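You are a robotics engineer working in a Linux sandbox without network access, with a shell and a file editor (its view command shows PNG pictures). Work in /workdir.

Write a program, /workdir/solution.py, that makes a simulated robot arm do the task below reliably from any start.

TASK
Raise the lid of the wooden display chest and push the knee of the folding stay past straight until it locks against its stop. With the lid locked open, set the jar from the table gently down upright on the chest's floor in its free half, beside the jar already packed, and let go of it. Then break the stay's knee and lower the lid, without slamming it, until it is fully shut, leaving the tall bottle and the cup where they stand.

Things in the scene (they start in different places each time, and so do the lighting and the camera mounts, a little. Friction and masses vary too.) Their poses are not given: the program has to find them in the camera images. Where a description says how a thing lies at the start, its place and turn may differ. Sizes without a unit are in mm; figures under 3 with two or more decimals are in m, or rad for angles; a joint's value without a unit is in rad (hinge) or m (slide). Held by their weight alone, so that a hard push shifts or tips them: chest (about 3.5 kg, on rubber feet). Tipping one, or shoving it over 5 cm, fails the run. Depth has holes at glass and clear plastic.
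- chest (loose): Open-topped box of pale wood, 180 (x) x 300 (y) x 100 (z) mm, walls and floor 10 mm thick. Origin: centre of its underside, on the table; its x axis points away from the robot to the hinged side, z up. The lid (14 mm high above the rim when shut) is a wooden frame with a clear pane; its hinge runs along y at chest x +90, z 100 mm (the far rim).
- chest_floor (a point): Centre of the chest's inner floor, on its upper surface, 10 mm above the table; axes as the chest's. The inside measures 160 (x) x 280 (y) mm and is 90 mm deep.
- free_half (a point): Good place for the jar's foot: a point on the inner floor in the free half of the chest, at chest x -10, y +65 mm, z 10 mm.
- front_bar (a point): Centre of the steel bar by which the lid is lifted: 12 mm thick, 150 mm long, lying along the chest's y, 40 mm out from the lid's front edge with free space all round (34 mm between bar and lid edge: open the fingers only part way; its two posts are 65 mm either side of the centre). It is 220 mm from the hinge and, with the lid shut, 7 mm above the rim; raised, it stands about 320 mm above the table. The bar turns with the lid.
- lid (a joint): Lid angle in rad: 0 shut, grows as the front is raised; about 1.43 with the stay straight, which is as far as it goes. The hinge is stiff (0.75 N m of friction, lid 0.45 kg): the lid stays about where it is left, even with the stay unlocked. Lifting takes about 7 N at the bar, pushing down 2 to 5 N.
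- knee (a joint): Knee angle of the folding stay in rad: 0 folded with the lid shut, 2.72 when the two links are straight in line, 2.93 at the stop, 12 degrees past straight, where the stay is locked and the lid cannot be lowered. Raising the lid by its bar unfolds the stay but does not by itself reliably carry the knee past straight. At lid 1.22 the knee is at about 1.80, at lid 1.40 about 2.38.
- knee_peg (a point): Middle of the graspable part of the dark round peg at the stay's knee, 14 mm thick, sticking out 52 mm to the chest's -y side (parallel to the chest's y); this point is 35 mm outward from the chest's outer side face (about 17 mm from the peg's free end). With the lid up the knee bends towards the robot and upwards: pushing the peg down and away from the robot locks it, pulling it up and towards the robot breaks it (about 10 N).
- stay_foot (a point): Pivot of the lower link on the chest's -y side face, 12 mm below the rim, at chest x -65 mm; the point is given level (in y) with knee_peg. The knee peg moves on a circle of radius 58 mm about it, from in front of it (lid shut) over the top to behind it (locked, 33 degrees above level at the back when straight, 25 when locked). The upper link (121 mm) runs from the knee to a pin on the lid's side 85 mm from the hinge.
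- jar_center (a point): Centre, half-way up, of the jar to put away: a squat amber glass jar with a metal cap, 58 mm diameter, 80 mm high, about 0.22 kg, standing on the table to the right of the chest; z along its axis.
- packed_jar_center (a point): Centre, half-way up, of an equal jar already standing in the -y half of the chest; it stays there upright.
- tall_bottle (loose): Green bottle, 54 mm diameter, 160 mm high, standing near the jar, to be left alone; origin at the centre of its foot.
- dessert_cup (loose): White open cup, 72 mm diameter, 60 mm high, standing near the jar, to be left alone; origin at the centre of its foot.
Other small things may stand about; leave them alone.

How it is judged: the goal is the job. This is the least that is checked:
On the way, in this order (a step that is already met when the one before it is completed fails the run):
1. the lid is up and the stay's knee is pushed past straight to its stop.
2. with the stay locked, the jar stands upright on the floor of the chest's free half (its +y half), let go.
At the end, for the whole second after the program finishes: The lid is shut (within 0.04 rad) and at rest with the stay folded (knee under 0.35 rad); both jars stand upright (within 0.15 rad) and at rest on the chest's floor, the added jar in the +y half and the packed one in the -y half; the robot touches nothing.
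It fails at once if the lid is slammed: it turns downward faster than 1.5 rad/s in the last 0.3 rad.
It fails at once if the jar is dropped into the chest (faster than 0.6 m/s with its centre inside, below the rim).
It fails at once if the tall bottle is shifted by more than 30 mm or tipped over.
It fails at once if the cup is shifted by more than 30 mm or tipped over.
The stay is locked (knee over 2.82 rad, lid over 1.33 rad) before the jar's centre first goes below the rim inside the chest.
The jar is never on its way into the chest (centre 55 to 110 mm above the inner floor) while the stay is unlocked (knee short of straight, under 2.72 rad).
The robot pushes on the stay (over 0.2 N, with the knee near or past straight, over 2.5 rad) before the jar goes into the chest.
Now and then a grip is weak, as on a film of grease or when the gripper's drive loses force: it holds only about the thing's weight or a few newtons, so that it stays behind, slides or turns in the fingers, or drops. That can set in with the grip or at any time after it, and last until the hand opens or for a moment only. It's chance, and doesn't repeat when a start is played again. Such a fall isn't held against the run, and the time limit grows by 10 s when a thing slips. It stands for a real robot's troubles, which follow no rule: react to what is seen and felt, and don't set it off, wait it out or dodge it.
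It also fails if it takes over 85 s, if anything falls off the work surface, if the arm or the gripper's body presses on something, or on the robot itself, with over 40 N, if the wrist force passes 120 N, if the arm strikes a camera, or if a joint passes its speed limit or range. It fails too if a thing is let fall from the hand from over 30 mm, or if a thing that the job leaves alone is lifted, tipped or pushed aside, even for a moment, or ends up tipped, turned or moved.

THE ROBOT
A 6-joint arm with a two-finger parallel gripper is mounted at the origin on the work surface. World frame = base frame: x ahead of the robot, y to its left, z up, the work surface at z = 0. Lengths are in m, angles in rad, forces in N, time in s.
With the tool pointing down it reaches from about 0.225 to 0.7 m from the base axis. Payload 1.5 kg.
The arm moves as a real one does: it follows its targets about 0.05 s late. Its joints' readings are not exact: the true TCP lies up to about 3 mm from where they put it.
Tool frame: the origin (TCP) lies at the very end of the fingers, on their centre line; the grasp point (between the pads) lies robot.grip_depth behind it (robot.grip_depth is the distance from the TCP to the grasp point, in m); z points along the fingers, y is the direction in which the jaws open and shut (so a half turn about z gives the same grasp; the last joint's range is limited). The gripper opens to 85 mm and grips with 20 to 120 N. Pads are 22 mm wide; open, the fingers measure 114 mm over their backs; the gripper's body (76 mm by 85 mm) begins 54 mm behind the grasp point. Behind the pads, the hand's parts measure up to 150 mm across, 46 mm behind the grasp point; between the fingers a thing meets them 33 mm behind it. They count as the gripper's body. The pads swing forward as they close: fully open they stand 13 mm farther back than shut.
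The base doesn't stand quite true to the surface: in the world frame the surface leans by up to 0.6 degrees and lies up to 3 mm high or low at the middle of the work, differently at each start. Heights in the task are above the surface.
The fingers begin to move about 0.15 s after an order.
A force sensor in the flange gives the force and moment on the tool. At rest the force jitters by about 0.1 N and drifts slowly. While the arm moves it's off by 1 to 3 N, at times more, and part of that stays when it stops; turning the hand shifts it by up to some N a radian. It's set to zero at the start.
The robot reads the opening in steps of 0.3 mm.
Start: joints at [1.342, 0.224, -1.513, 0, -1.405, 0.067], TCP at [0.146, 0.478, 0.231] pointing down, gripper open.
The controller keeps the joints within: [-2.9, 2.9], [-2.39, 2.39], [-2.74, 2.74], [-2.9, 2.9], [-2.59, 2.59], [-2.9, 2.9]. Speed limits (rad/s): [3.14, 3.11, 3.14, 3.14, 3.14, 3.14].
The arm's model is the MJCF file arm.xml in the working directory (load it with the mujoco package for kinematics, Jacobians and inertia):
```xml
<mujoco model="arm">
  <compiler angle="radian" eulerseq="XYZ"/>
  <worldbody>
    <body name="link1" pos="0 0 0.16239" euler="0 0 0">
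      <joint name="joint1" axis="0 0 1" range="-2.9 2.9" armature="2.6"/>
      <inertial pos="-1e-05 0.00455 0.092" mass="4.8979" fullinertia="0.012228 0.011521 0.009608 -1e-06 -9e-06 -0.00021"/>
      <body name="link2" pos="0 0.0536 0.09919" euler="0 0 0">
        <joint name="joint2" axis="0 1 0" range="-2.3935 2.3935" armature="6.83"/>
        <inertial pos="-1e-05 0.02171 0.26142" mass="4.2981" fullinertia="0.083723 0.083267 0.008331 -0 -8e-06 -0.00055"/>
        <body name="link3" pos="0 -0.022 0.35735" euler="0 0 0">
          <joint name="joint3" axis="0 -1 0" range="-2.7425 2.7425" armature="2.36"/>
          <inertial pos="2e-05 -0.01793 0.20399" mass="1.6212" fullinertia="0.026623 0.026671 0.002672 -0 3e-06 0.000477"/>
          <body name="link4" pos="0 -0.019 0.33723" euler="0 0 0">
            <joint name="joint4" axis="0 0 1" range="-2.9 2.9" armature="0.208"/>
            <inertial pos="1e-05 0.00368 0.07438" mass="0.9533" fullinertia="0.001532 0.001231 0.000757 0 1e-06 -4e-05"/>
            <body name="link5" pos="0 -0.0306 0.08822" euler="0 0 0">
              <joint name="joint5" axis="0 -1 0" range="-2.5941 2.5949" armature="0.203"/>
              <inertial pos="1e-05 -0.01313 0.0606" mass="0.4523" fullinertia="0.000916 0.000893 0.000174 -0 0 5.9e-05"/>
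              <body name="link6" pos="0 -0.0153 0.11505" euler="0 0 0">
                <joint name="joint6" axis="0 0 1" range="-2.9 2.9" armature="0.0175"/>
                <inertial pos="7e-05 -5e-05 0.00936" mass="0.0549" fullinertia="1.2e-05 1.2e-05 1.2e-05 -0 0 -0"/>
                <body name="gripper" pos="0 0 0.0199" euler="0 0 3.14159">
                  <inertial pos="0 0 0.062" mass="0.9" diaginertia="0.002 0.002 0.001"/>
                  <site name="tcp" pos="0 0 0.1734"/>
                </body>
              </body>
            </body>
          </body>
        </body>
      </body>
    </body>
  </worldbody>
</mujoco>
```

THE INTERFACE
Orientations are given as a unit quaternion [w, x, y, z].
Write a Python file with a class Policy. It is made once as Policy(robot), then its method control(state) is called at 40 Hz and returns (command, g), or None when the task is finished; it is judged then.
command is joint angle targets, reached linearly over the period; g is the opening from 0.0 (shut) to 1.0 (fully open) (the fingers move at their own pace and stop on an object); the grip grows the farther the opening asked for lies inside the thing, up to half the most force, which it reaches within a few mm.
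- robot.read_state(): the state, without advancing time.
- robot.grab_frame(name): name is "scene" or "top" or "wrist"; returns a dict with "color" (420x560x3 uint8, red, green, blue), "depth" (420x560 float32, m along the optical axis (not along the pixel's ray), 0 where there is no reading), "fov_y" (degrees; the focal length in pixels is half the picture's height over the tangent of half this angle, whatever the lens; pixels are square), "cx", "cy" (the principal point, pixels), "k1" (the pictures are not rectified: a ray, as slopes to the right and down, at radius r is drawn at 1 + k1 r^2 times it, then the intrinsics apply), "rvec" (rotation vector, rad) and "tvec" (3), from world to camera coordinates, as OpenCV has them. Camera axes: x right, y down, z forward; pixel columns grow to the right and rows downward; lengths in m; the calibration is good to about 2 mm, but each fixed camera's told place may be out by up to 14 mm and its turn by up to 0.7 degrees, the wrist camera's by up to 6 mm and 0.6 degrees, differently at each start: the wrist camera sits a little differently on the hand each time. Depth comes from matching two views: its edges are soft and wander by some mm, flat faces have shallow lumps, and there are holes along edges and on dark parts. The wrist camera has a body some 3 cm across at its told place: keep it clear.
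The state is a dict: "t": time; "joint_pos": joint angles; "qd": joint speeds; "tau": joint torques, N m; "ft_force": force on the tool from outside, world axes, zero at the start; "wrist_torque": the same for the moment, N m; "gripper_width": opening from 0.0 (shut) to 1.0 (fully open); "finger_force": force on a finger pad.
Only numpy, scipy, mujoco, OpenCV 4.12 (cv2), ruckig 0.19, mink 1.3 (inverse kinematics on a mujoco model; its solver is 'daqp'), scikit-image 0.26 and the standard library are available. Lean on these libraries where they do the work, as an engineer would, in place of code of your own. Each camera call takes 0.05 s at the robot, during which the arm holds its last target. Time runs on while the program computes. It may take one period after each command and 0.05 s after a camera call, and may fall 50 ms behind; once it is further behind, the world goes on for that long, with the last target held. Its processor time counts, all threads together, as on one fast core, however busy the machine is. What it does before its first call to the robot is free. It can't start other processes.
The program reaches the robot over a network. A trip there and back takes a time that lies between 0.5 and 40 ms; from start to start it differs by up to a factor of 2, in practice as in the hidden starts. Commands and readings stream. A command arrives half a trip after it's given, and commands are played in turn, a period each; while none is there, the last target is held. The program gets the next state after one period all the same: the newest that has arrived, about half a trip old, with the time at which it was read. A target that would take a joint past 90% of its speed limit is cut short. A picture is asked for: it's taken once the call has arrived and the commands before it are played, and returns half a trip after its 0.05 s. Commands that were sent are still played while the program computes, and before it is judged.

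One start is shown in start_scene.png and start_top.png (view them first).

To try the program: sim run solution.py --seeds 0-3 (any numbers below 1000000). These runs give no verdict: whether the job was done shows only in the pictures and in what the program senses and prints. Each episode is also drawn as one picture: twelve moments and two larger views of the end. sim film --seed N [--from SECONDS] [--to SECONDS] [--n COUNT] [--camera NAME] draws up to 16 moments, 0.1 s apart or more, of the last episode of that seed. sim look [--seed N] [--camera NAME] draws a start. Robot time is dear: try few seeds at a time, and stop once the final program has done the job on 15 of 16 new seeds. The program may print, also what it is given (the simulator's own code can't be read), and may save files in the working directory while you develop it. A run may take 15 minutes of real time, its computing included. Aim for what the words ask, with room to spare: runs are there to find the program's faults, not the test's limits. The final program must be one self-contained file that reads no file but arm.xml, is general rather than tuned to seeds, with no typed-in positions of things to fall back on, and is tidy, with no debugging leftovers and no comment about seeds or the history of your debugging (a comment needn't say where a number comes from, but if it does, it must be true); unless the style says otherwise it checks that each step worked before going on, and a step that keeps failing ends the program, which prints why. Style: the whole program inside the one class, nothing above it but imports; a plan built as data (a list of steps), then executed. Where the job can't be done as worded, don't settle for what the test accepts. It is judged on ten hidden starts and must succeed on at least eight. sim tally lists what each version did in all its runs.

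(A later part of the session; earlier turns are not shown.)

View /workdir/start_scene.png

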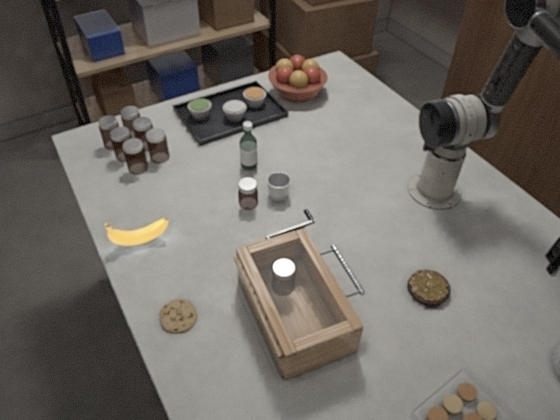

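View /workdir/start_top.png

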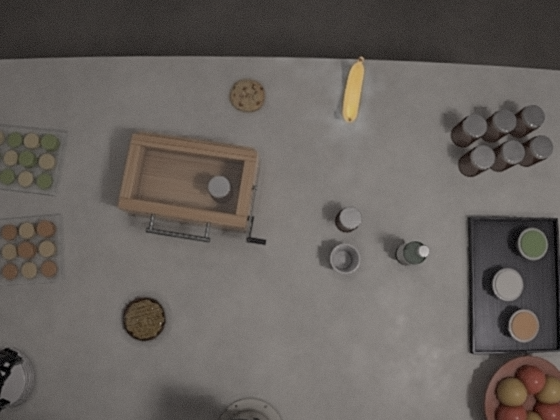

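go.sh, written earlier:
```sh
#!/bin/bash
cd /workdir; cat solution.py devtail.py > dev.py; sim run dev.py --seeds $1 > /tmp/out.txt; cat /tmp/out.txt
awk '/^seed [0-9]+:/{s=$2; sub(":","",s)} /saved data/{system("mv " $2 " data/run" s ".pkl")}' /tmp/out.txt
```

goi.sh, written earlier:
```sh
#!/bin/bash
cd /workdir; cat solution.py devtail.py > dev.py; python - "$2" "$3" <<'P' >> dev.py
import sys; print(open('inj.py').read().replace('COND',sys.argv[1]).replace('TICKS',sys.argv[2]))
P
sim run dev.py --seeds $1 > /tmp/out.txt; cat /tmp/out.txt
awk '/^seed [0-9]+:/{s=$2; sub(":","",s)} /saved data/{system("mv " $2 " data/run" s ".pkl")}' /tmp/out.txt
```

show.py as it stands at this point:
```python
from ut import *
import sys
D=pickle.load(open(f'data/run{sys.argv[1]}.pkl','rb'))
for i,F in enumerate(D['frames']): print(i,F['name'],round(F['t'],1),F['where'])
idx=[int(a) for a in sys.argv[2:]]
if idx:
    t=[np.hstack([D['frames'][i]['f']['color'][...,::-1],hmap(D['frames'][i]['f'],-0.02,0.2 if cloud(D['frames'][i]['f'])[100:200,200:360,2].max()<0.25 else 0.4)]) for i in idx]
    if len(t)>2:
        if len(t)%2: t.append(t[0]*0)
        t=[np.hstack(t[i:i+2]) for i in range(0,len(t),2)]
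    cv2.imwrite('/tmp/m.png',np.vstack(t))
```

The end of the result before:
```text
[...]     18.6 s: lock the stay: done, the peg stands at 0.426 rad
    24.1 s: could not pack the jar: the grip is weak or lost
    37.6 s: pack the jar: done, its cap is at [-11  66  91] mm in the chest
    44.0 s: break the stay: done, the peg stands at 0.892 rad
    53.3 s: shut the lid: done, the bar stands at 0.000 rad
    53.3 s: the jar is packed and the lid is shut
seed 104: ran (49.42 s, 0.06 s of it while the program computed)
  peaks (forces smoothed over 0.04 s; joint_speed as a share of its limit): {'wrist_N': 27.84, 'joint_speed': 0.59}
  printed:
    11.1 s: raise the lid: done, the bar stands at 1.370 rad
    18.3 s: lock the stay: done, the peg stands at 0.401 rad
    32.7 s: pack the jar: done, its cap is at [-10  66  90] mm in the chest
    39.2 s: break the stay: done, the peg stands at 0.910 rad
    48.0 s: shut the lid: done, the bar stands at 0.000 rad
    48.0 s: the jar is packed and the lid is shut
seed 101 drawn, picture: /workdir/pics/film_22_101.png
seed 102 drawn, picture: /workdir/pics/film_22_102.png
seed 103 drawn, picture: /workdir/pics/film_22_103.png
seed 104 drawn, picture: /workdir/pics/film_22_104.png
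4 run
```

```bash
cd /workdir; cat > cmp.py <<'E'
import sys,glob,subprocess,cv2,numpy as np
rows=[]
for s in sys.argv[1:]:
    a=cv2.imread(subprocess.run(['sim','look','--seed',s,'--camera','top'],capture_output=True,text=True).stdout.split()[-1])
    f=cv2.imread(sorted(glob.glob(f'pics/film_*_{s}.png'))[-1])
    b=cv2.resize(f[675:,600:],(560,420),interpolation=cv2.INTER_AREA); w=cv2.resize(f[675:,:600],(560,420))
    d=np.clip(cv2.GaussianBlur(cv2.absdiff(a,b),(3,3),0)*4.0,0,255).astype(np.uint8)
    cv2.putText(a,s,(10,40),0,1,(0,255,255),2); rows.append(np.hstack([a,b,d,w]))
cv2.imwrite('/tmp/m.png',cv2.resize(np.vstack(rows),None,fx=.88,fy=.88,interpolation=cv2.INTER_AREA))
E
python cmp.py 101 102 103 104; sim film --seed 103 --from 22.3 --to 25.3 --n 16 --camera wrist
```

View /tmp/m.png

View /workdir/pics/part_5_103.png

```text
picture: /workdir/pics/part_5_103.png
```

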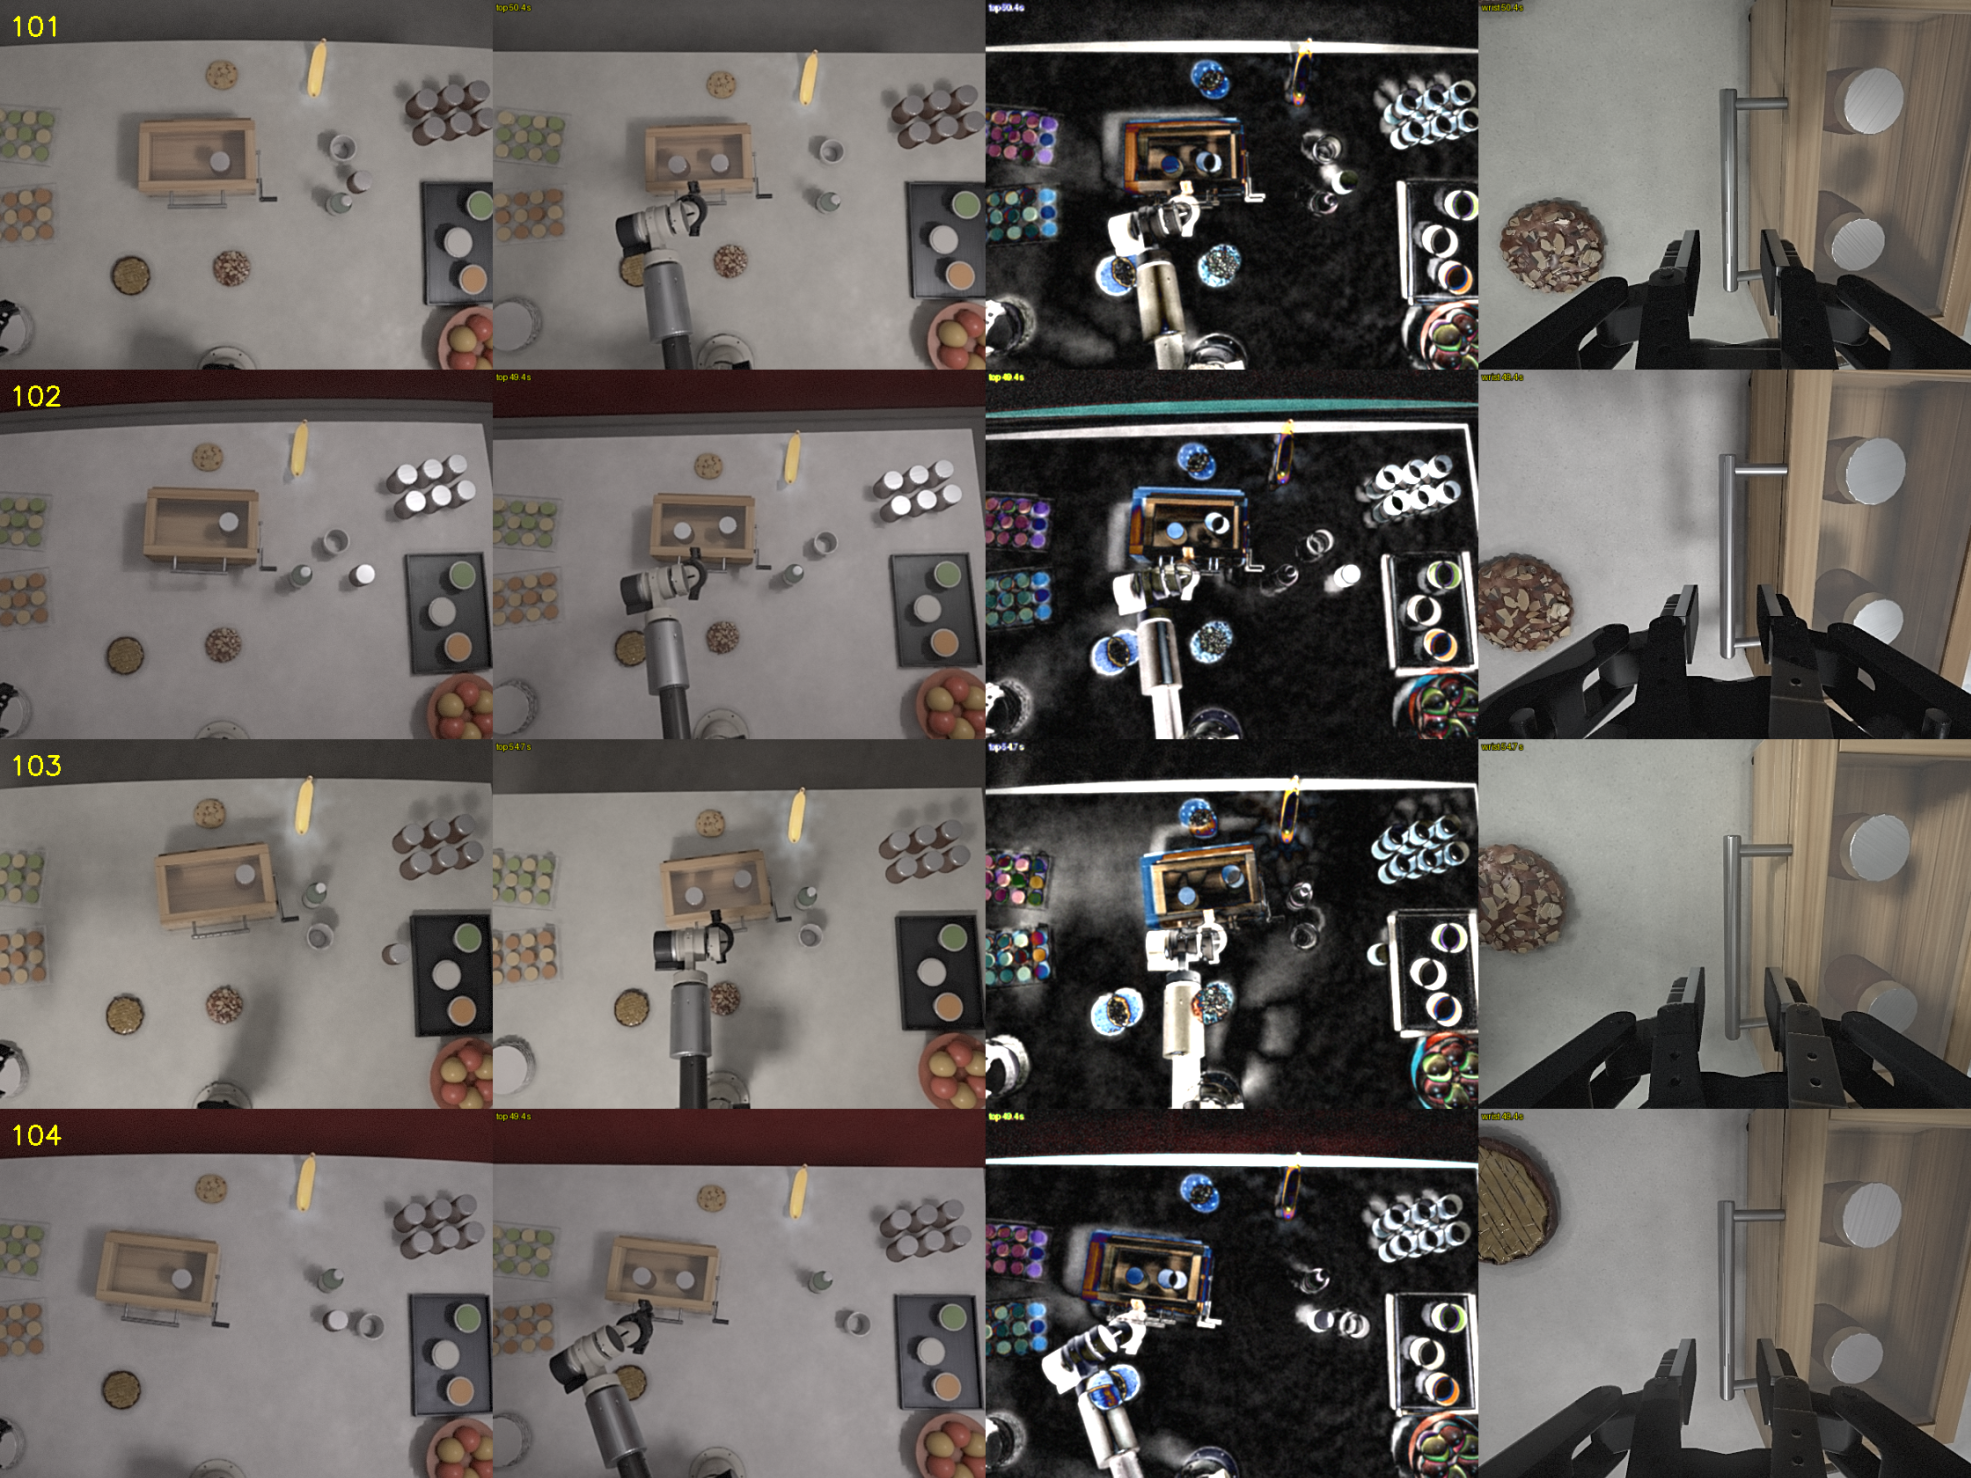

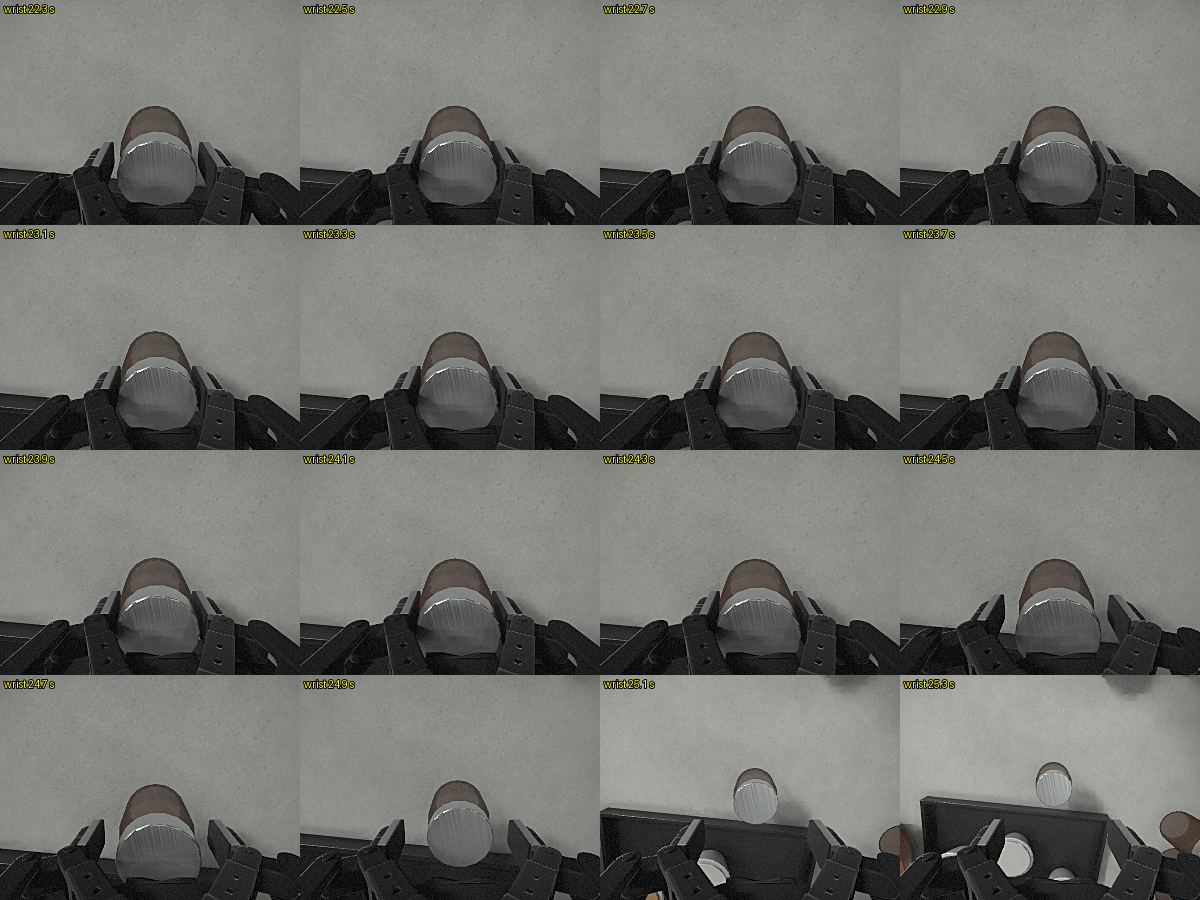

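```bash
cd /workdir; sim run solution.py --seeds 105-108 | tee f2.txt | grep -v drawn;  cat > cmp.py <<'E'
import sys,glob,subprocess,cv2,numpy as np
rows=[]
for s in sys.argv[1:]:
    f=cv2.imread(subprocess.run(['sim','film','--seed',s,'--camera','top','--n','2'],capture_output=True,text=True).stdout.split()[-1])
    h=f.shape[0]; w=h*4//3; a,b=f[:,:w],f[:,w:2*w]
    d=np.clip(cv2.GaussianBlur(cv2.absdiff(a,b),(3,3),0)*4.0,0,255).astype(np.uint8)
    r=cv2.resize(np.hstack([a,b,d]),(1440,360),interpolation=cv2.INTER_CUBIC); cv2.putText(r,s,(10,60),0,1,(0,255,255),2); rows.append(r[20:300])
print(f.shape); cv2.imwrite('/tmp/m.png',np.vstack(rows))
E
python cmp.py 101 102 103 104 105 106 107 108
```

View /tmp/m.png

```text
seed 105: ran (53.53 s, 0.1 s of it while the program computed)
  peaks (forces smoothed over 0.04 s; joint_speed as a share of its limit): {'wrist_N': 27.98, 'joint_speed': 0.55}
  printed:
    11.2 s: raise the lid: done, the bar stands at 1.371 rad
    18.5 s: lock the stay: done, the peg stands at 0.425 rad
    23.1 s: could not pack the jar: the grip is weak or lost
    36.9 s: pack the jar: done, its cap is at [-9 65 90] mm in the chest
    43.4 s: break the stay: done, the peg stands at 0.917 rad
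    52.1 s: shut the lid: done, the bar stands at 0.001 rad
    52.1 s: the jar is packed and the lid is shut
seed 106: ran (49.0 s, 0.08 s of it while the program computed)
  peaks (forces smoothed over 0.04 s; joint_speed as a share of its limit): {'wrist_N': 26.94, 'joint_speed': 0.48}
  printed:
    11.1 s: raise the lid: done, the bar stands at 1.364 rad
    18.3 s: lock the stay: done, the peg stands at 0.429 rad
    32.3 s: pack the jar: done, its cap is at [-11  65  91] mm in the chest
    38.8 s: break the stay: done, the peg stands at 0.919 rad
    47.6 s: shut the lid: done, the bar stands at 0.000 rad
    47.6 s: the jar is packed and the lid is shut
seed 107: ran (48.27 s, 0.1 s of it while the program computed)
  peaks (forces smoothed over 0.04 s; joint_speed as a share of its limit): {'wrist_N': 28.62, 'joint_speed': 0.46}
  printed:
    11.1 s: raise the lid: done, the bar stands at 1.368 rad
    18.3 s: lock the stay: done, the peg stands at 0.444 rad
    31.7 s: pack the jar: done, its cap is at [-10  65  89] mm in the chest
    38.0 s: break the stay: done, the peg stands at 0.893 rad
    46.9 s: shut the lid: done, the bar stands at -0.000 rad
    46.9 s: the jar is packed and the lid is shut
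seed 108: ran (49.36 s, 0.11 s of it while the program computed)
  peaks (forces smoothed over 0.04 s; joint_speed as a share of its limit): {'wrist_N': 26.92, 'joint_speed': 0.53}
  printed:
    11.3 s: raise the lid: done, the bar stands at 1.364 rad
    18.6 s: lock the stay: done, the peg stands at 0.423 rad
    32.3 s: pack the jar: done, its cap is at [-11  66  91] mm in the chest
    38.8 s: break the stay: done, the peg stands at 0.898 rad
    48.0 s: shut the lid: done, the bar stands at 0.000 rad
    48.0 s: the jar is packed and the lid is shut
4 run
(450, 1200, 3)
```

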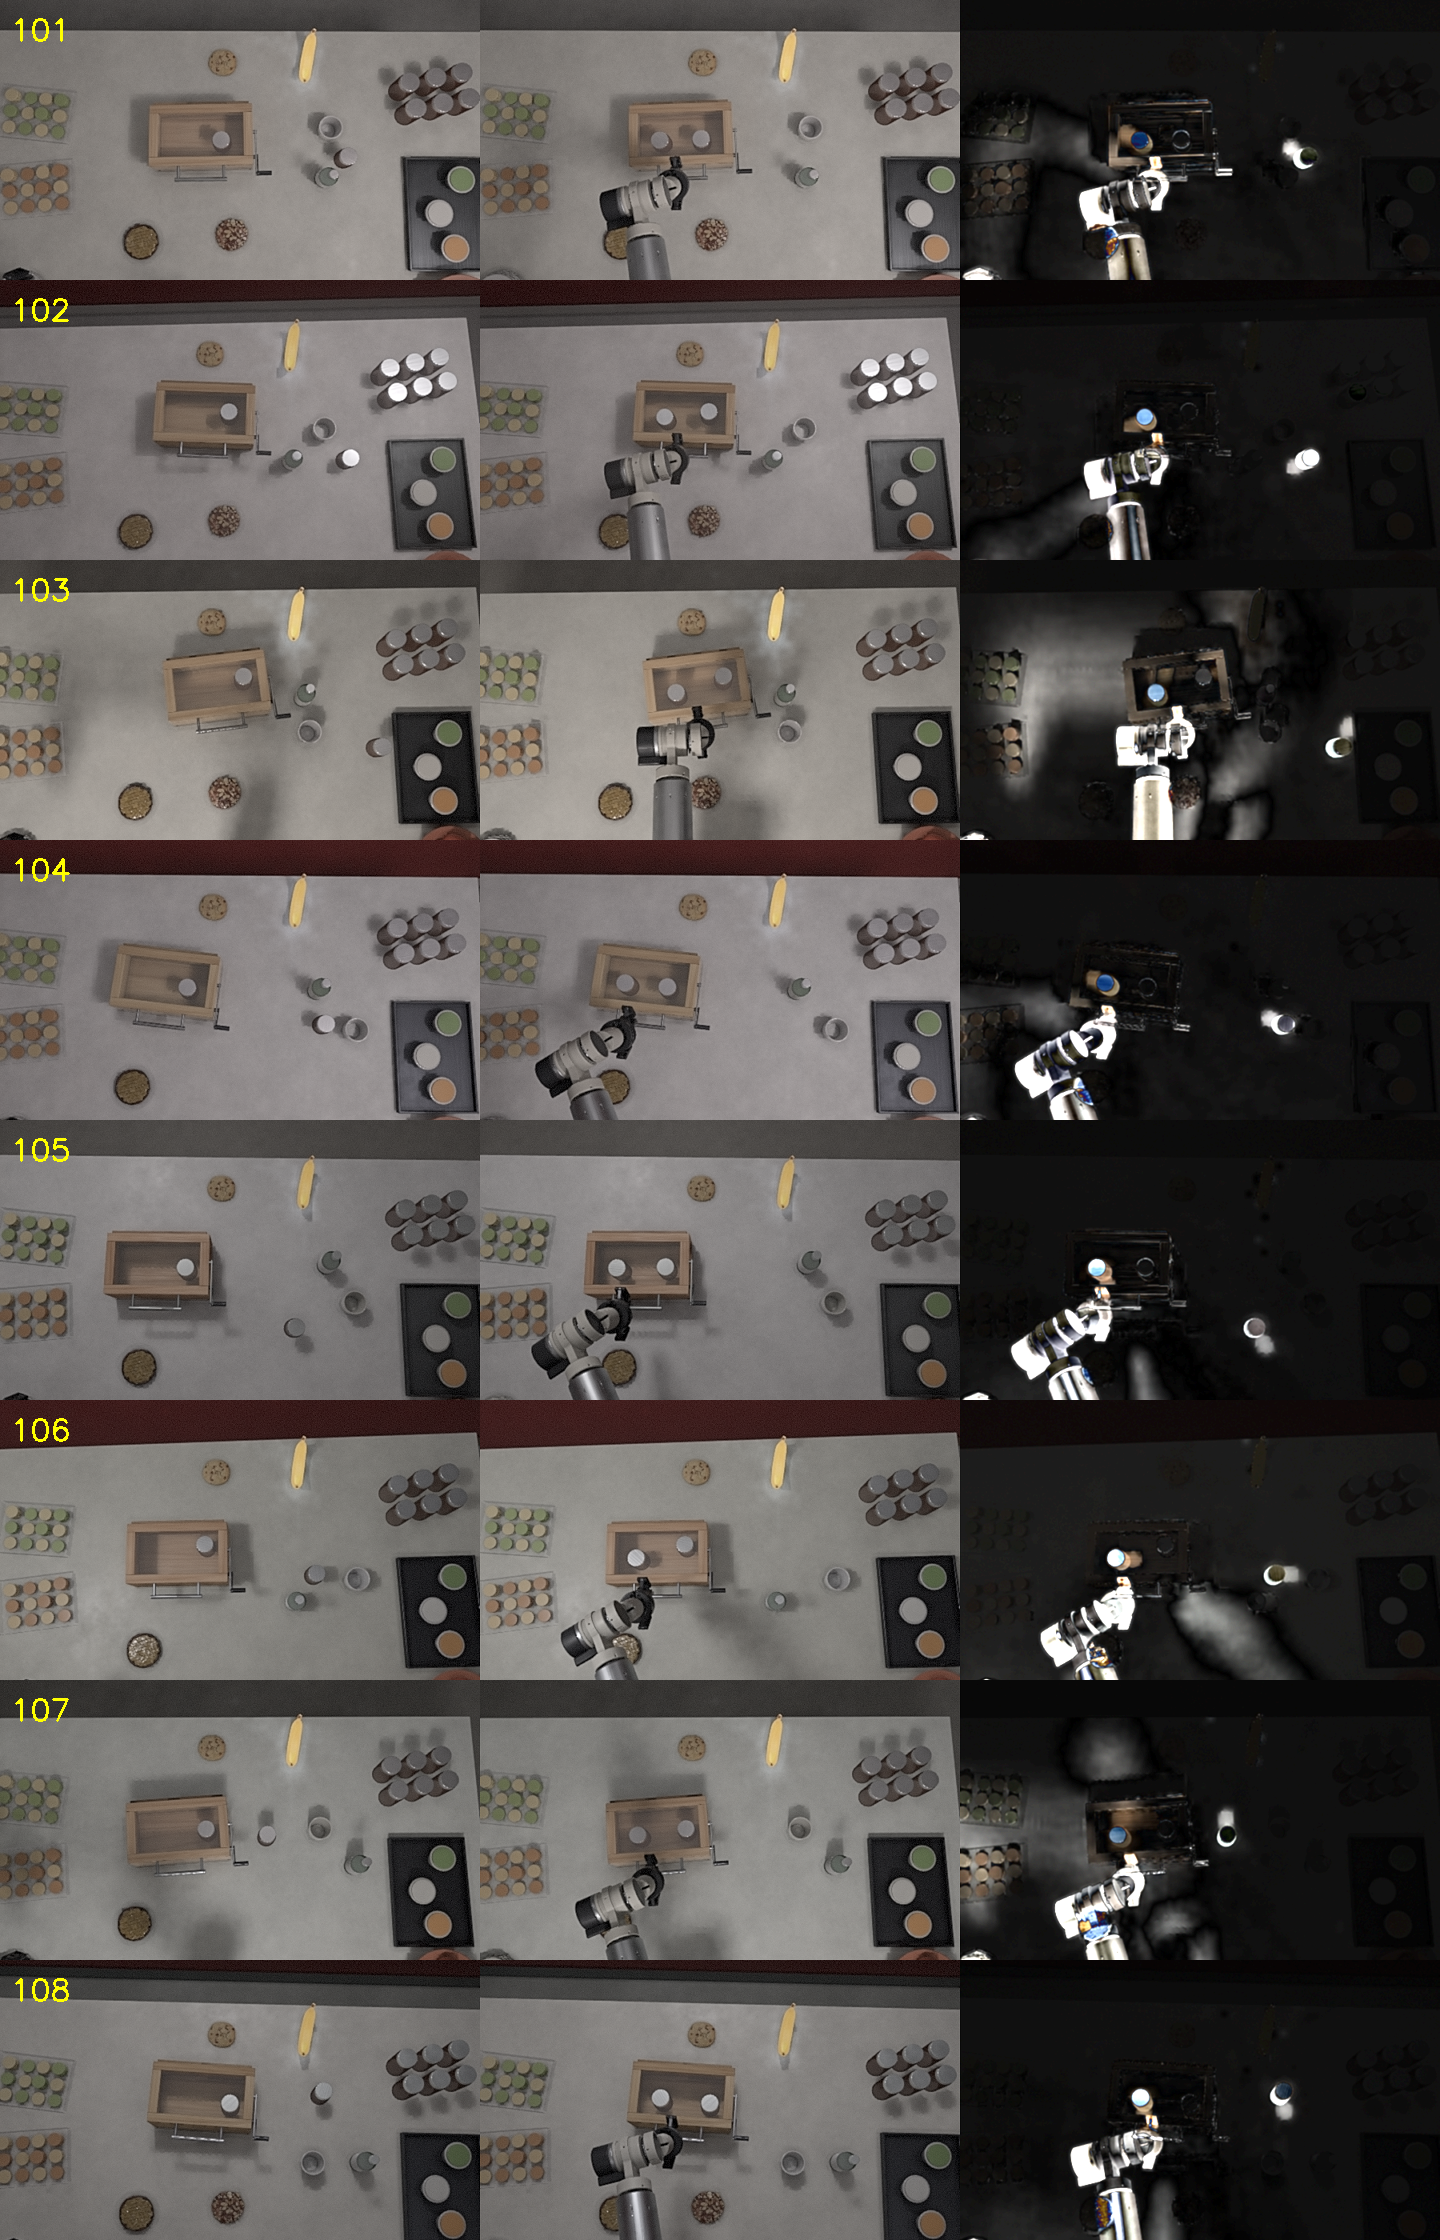

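```bash
cd /workdir; sim run solution.py --seeds 109-112 | tee f3.txt | grep -v drawn
```

```text
seed 109: ran (50.01 s, 0.1 s of it while the program computed)
  peaks (forces smoothed over 0.04 s; joint_speed as a share of its limit): {'wrist_N': 31.07, 'joint_speed': 0.58}
  printed:
    11.2 s: raise the lid: done, the bar stands at 1.365 rad
    18.4 s: lock the stay: done, the peg stands at 0.455 rad
    33.1 s: pack the jar: done, its cap is at [-9 67 90] mm in the chest
    39.5 s: break the stay: done, the peg stands at 0.889 rad
    48.6 s: shut the lid: done, the bar stands at 0.000 rad
    48.6 s: the jar is packed and the lid is shut
seed 110: ran (49.14 s, 0.06 s of it while the program computed)
  peaks (forces smoothed over 0.04 s; joint_speed as a share of its limit): {'wrist_N': 30.92, 'joint_speed': 0.47}
  printed:
    11.1 s: raise the lid: done, the bar stands at 1.364 rad
    18.4 s: lock the stay: done, the peg stands at 0.432 rad
    32.4 s: pack the jar: done, its cap is at [-10  66  91] mm in the chest
    38.9 s: break the stay: done, the peg stands at 0.906 rad
    47.7 s: shut the lid: done, the bar stands at 0.001 rad
    47.7 s: the jar is packed and the lid is shut
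seed 111: ran (48.95 s, 0.06 s of it while the program computed)
  peaks (forces smoothed over 0.04 s; joint_speed as a share of its limit): {'wrist_N': 27.52, 'joint_speed': 0.48}
  printed:
    11.3 s: raise the lid: done, the bar stands at 1.368 rad
    18.7 s: lock the stay: done, the peg stands at 0.441 rad
    32.1 s: pack the jar: done, its cap is at [-10  66  89] mm in the chest
    38.5 s: break the stay: done, the peg stands at 0.903 rad
    47.6 s: shut the lid: done, the bar stands at -0.000 rad
    47.6 s: the jar is packed and the lid is shut
seed 112: ran (49.15 s)
  peaks (forces smoothed over 0.04 s; joint_speed as a share of its limit): {'wrist_N': 37.23, 'joint_speed': 0.56}
  printed:
    11.1 s: raise the lid: done, the bar stands at 1.362 rad
    18.4 s: lock the stay: done, the peg stands at 0.436 rad
    32.6 s: pack the jar: done, its cap is at [-10  67  90] mm in the chest
    39.0 s: break the stay: done, the peg stands at 0.886 rad
    47.8 s: shut the lid: done, the bar stands at 0.000 rad
    47.8 s: the jar is packed and the lid is shut
4 run
```

```bash
cd /workdir; sim run solution.py --seeds 113-116 | tee f4.txt | grep -v drawn; python cmp.py 109 110 111 112 113 114 115 116
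```

View /tmp/m.png

```text
seed 113: ran (49.34 s, 0.06 s of it while the program computed)
  peaks (forces smoothed over 0.04 s; joint_speed as a share of its limit): {'wrist_N': 27.96, 'joint_speed': 0.49}
  printed:
    11.2 s: raise the lid: done, the bar stands at 1.367 rad
    18.6 s: lock the stay: done, the peg stands at 0.413 rad
    32.5 s: pack the jar: done, its cap is at [-8 65 90] mm in the chest
    38.9 s: break the stay: done, the peg stands at 0.908 rad
    47.9 s: shut the lid: done, the bar stands at 0.000 rad
    47.9 s: the jar is packed and the lid is shut
seed 114: ran (48.69 s)
  peaks (forces smoothed over 0.04 s; joint_speed as a share of its limit): {'wrist_N': 27.5, 'joint_speed': 0.48}
  printed:
    11.2 s: raise the lid: done, the bar stands at 1.361 rad
    18.7 s: lock the stay: done, the peg stands at 0.452 rad
    31.7 s: pack the jar: done, its cap is at [-9 66 90] mm in the chest
    38.1 s: break the stay: done, the peg stands at 0.874 rad
    47.3 s: shut the lid: done, the bar stands at 0.001 rad
    47.3 s: the jar is packed and the lid is shut
seed 115: ran (49.28 s, 0.05 s of it while the program computed)
  peaks (forces smoothed over 0.04 s; joint_speed as a share of its limit): {'wrist_N': 27.1, 'joint_speed': 0.49}
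  printed:
    11.2 s: raise the lid: done, the bar stands at 1.369 rad
    18.5 s: lock the stay: done, the peg stands at 0.447 rad
    32.5 s: pack the jar: done, its cap is at [-9 65 89] mm in the chest
    38.9 s: break the stay: done, the peg stands at 0.896 rad
    47.9 s: shut the lid: done, the bar stands at -0.000 rad
    47.9 s: the jar is packed and the lid is shut
seed 116: ran (50.06 s)
  peaks (forces smoothed over 0.04 s; joint_speed as a share of its limit): {'wrist_N': 28.79, 'joint_speed': 0.48}
  printed:
    11.0 s: raise the lid: done, the bar stands at 1.366 rad
    18.4 s: lock the stay: done, the peg stands at 0.433 rad
    33.1 s: pack the jar: done, its cap is at [-10  65  91] mm in the chest
    39.5 s: break the stay: done, the peg stands at 0.908 rad
    48.7 s: shut the lid: done, the bar stands at 0.000 rad
    48.7 s: the jar is packed and the lid is shut
4 run
(450, 1200, 3)
```

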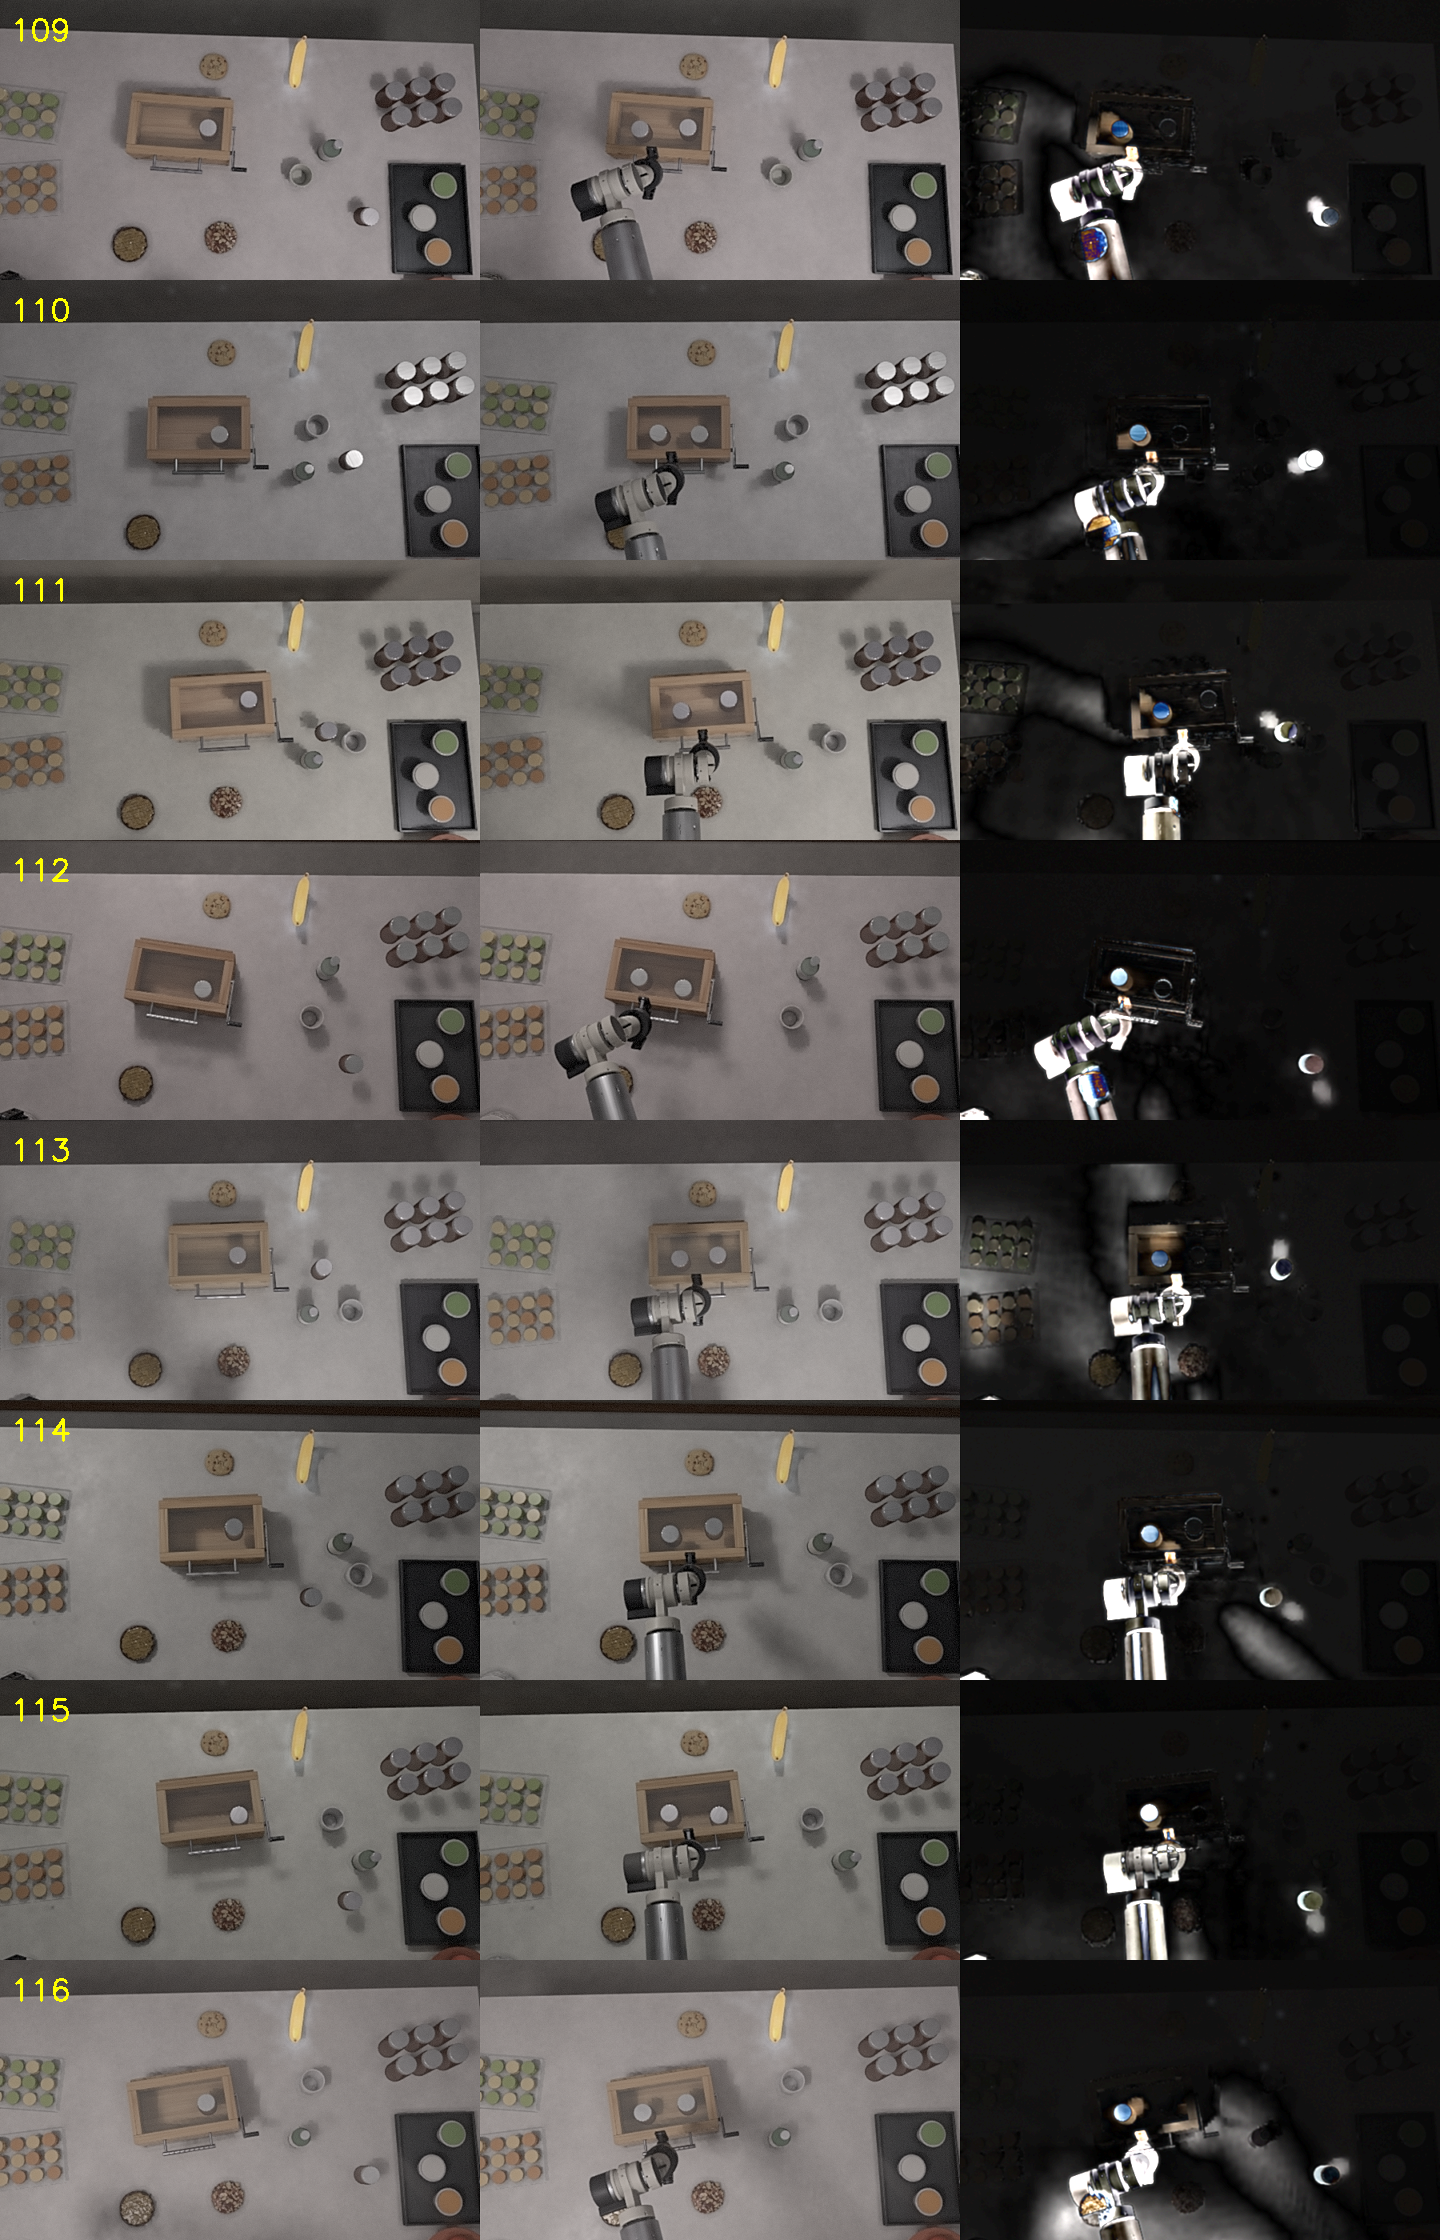

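```bash
cd /workdir; python - <<'E'
import pickle,numpy as np,collections
for k in (2,5,7,8,9,10,11):
    L=pickle.load(open(f'data/run{k}.pkl','rb'))['log']; F=np.array([l['st']['ft_force'] for l in L]); ff=np.array([l['st']['finger_force'] for l in L])
    pk=collections.defaultdict(float)
    for i,l in enumerate(L):
        s=l['stack']; n=np.linalg.norm(F[i]-l['tare']); key=s if s.startswith('let_go/wait') is False else L[i-20]['stack'].split('/')[0]+' end'
        key='/'.join([key.split('/')[0],key.split('/')[-1]]); pk[key]=max(pk[key],n)
    free=max((np.linalg.norm(F[i]-F[i-4]),round(L[i]['st']['t'],1),L[i]['stack']) for i in range(30,len(L)) if L[i]['stack'].endswith('move') and 'move' in L[i-4]['stack'] and (ff[i-6:i+1].max()==0 or 'place_jar' in L[i]['stack']))
    print(k,[(a,round(float(b))) for a,b in sorted(pk.items(),key=lambda x:-x[1])[:3]],'| largest jump in free moves',free)
E
md5sum solution.py; sim tally | tail -8; mkdir -p dev; mv probe1.py ut.py off.py ed.py show.py tr.py cmp.py inj.py devtail.py dev.py go.sh goi.sh f?.txt data dev/; rm -rf __pycache__; ls; grep -n -i 'dbg\|seed' solution.py
```

```text
2 [('lock_stay end/lock_stay end', 29), ('shut_lid end/shut_lid end', 21), ('pack_jar/grip', 19)] | largest jump in free moves (np.float64(3.6902001872886525), 27.8, 'pack_jar/place_jar/move')
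5 [('lock_stay end/lock_stay end', 28), ('shut_lid end/shut_lid end', 25), ('pack_jar/grip', 20)] | largest jump in free moves (np.float64(4.184576613275674), 1.4, 'measure_chest/move')
7 [('lock_stay end/lock_stay end', 27), ('lock_stay/turn_crank', 19), ('pack_jar/grip', 18)] | largest jump in free moves (np.float64(5.317959841252952), 28.3, 'pack_jar/travel/move')
8 [('lock_stay end/lock_stay end', 28), ('pack_jar/grip', 26), ('shut_lid end/shut_lid end', 21)] | largest jump in free moves (np.float64(4.330062886626969), 79.3, 'let_go/move')
9 [('lock_stay end/lock_stay end', 28), ('shut_lid end/shut_lid end', 25), ('lock_stay/turn_crank', 20)] | largest jump in free moves (np.float64(4.500380273772579), 28.6, 'pack_jar/place_jar/move')
10 [('lock_stay end/lock_stay end', 27), ('shut_lid end/shut_lid end', 24), ('raise_lid end/raise_lid end', 22)] | largest jump in free moves (np.float64(3.849998101593073), 1.5, 'measure_chest/move')
11 [('lock_stay end/lock_stay end', 28), ('shut_lid end/shut_lid end', 27), ('pack_jar/grip', 26)] | largest jump in free moves (np.float64(4.570720896483104), 22.9, 'pack_jar/place_jar/move')
cb14e5ac7cd8240685a2dd699df29812  solution.py
version 2, dev.py: 1 runs, on seeds 4; peak wrist force 2 N, highest fall 0 mm, largest shift of a thing to be left alone 0 mm
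version 3, dev.py: 1 runs, on seeds 4; peak wrist force 25 N, highest fall 0 mm, largest shift of a thing to be left alone 0 mm
version 4, dev.py: 3 runs, on seeds 1-3; peak wrist force 29 N, highest fall 0 mm, largest shift of a thing to be left alone 0 mm
version 5, dev.py: 4 runs, on seeds 2,5,9,11; peak wrist force 29 N, highest fall 24 mm, largest shift of a thing to be left alone 0 mm
version 6, dev.py: 2 runs, on seeds 6-7; peak wrist force 28 N, highest fall 107 mm, largest shift of a thing to be left alone 0 mm
version 7, dev.py: 2 runs, on seeds 7-8; peak wrist force 28 N, highest fall 101 mm, largest shift of a thing to be left alone 0 mm
version 8, dev.py: 1 runs, on seeds 10; peak wrist force 26 N, highest fall 0 mm, largest shift of a thing to be left alone 0 mm
version 9, solution.py as it stands: 16 runs, on seeds 101-116; peak wrist force 37 N, highest fall 0 mm, largest shift of a thing to be left alone 0 mm
arm.xml
dev
pics
solution.py
start_scene.png
start_top.png
```

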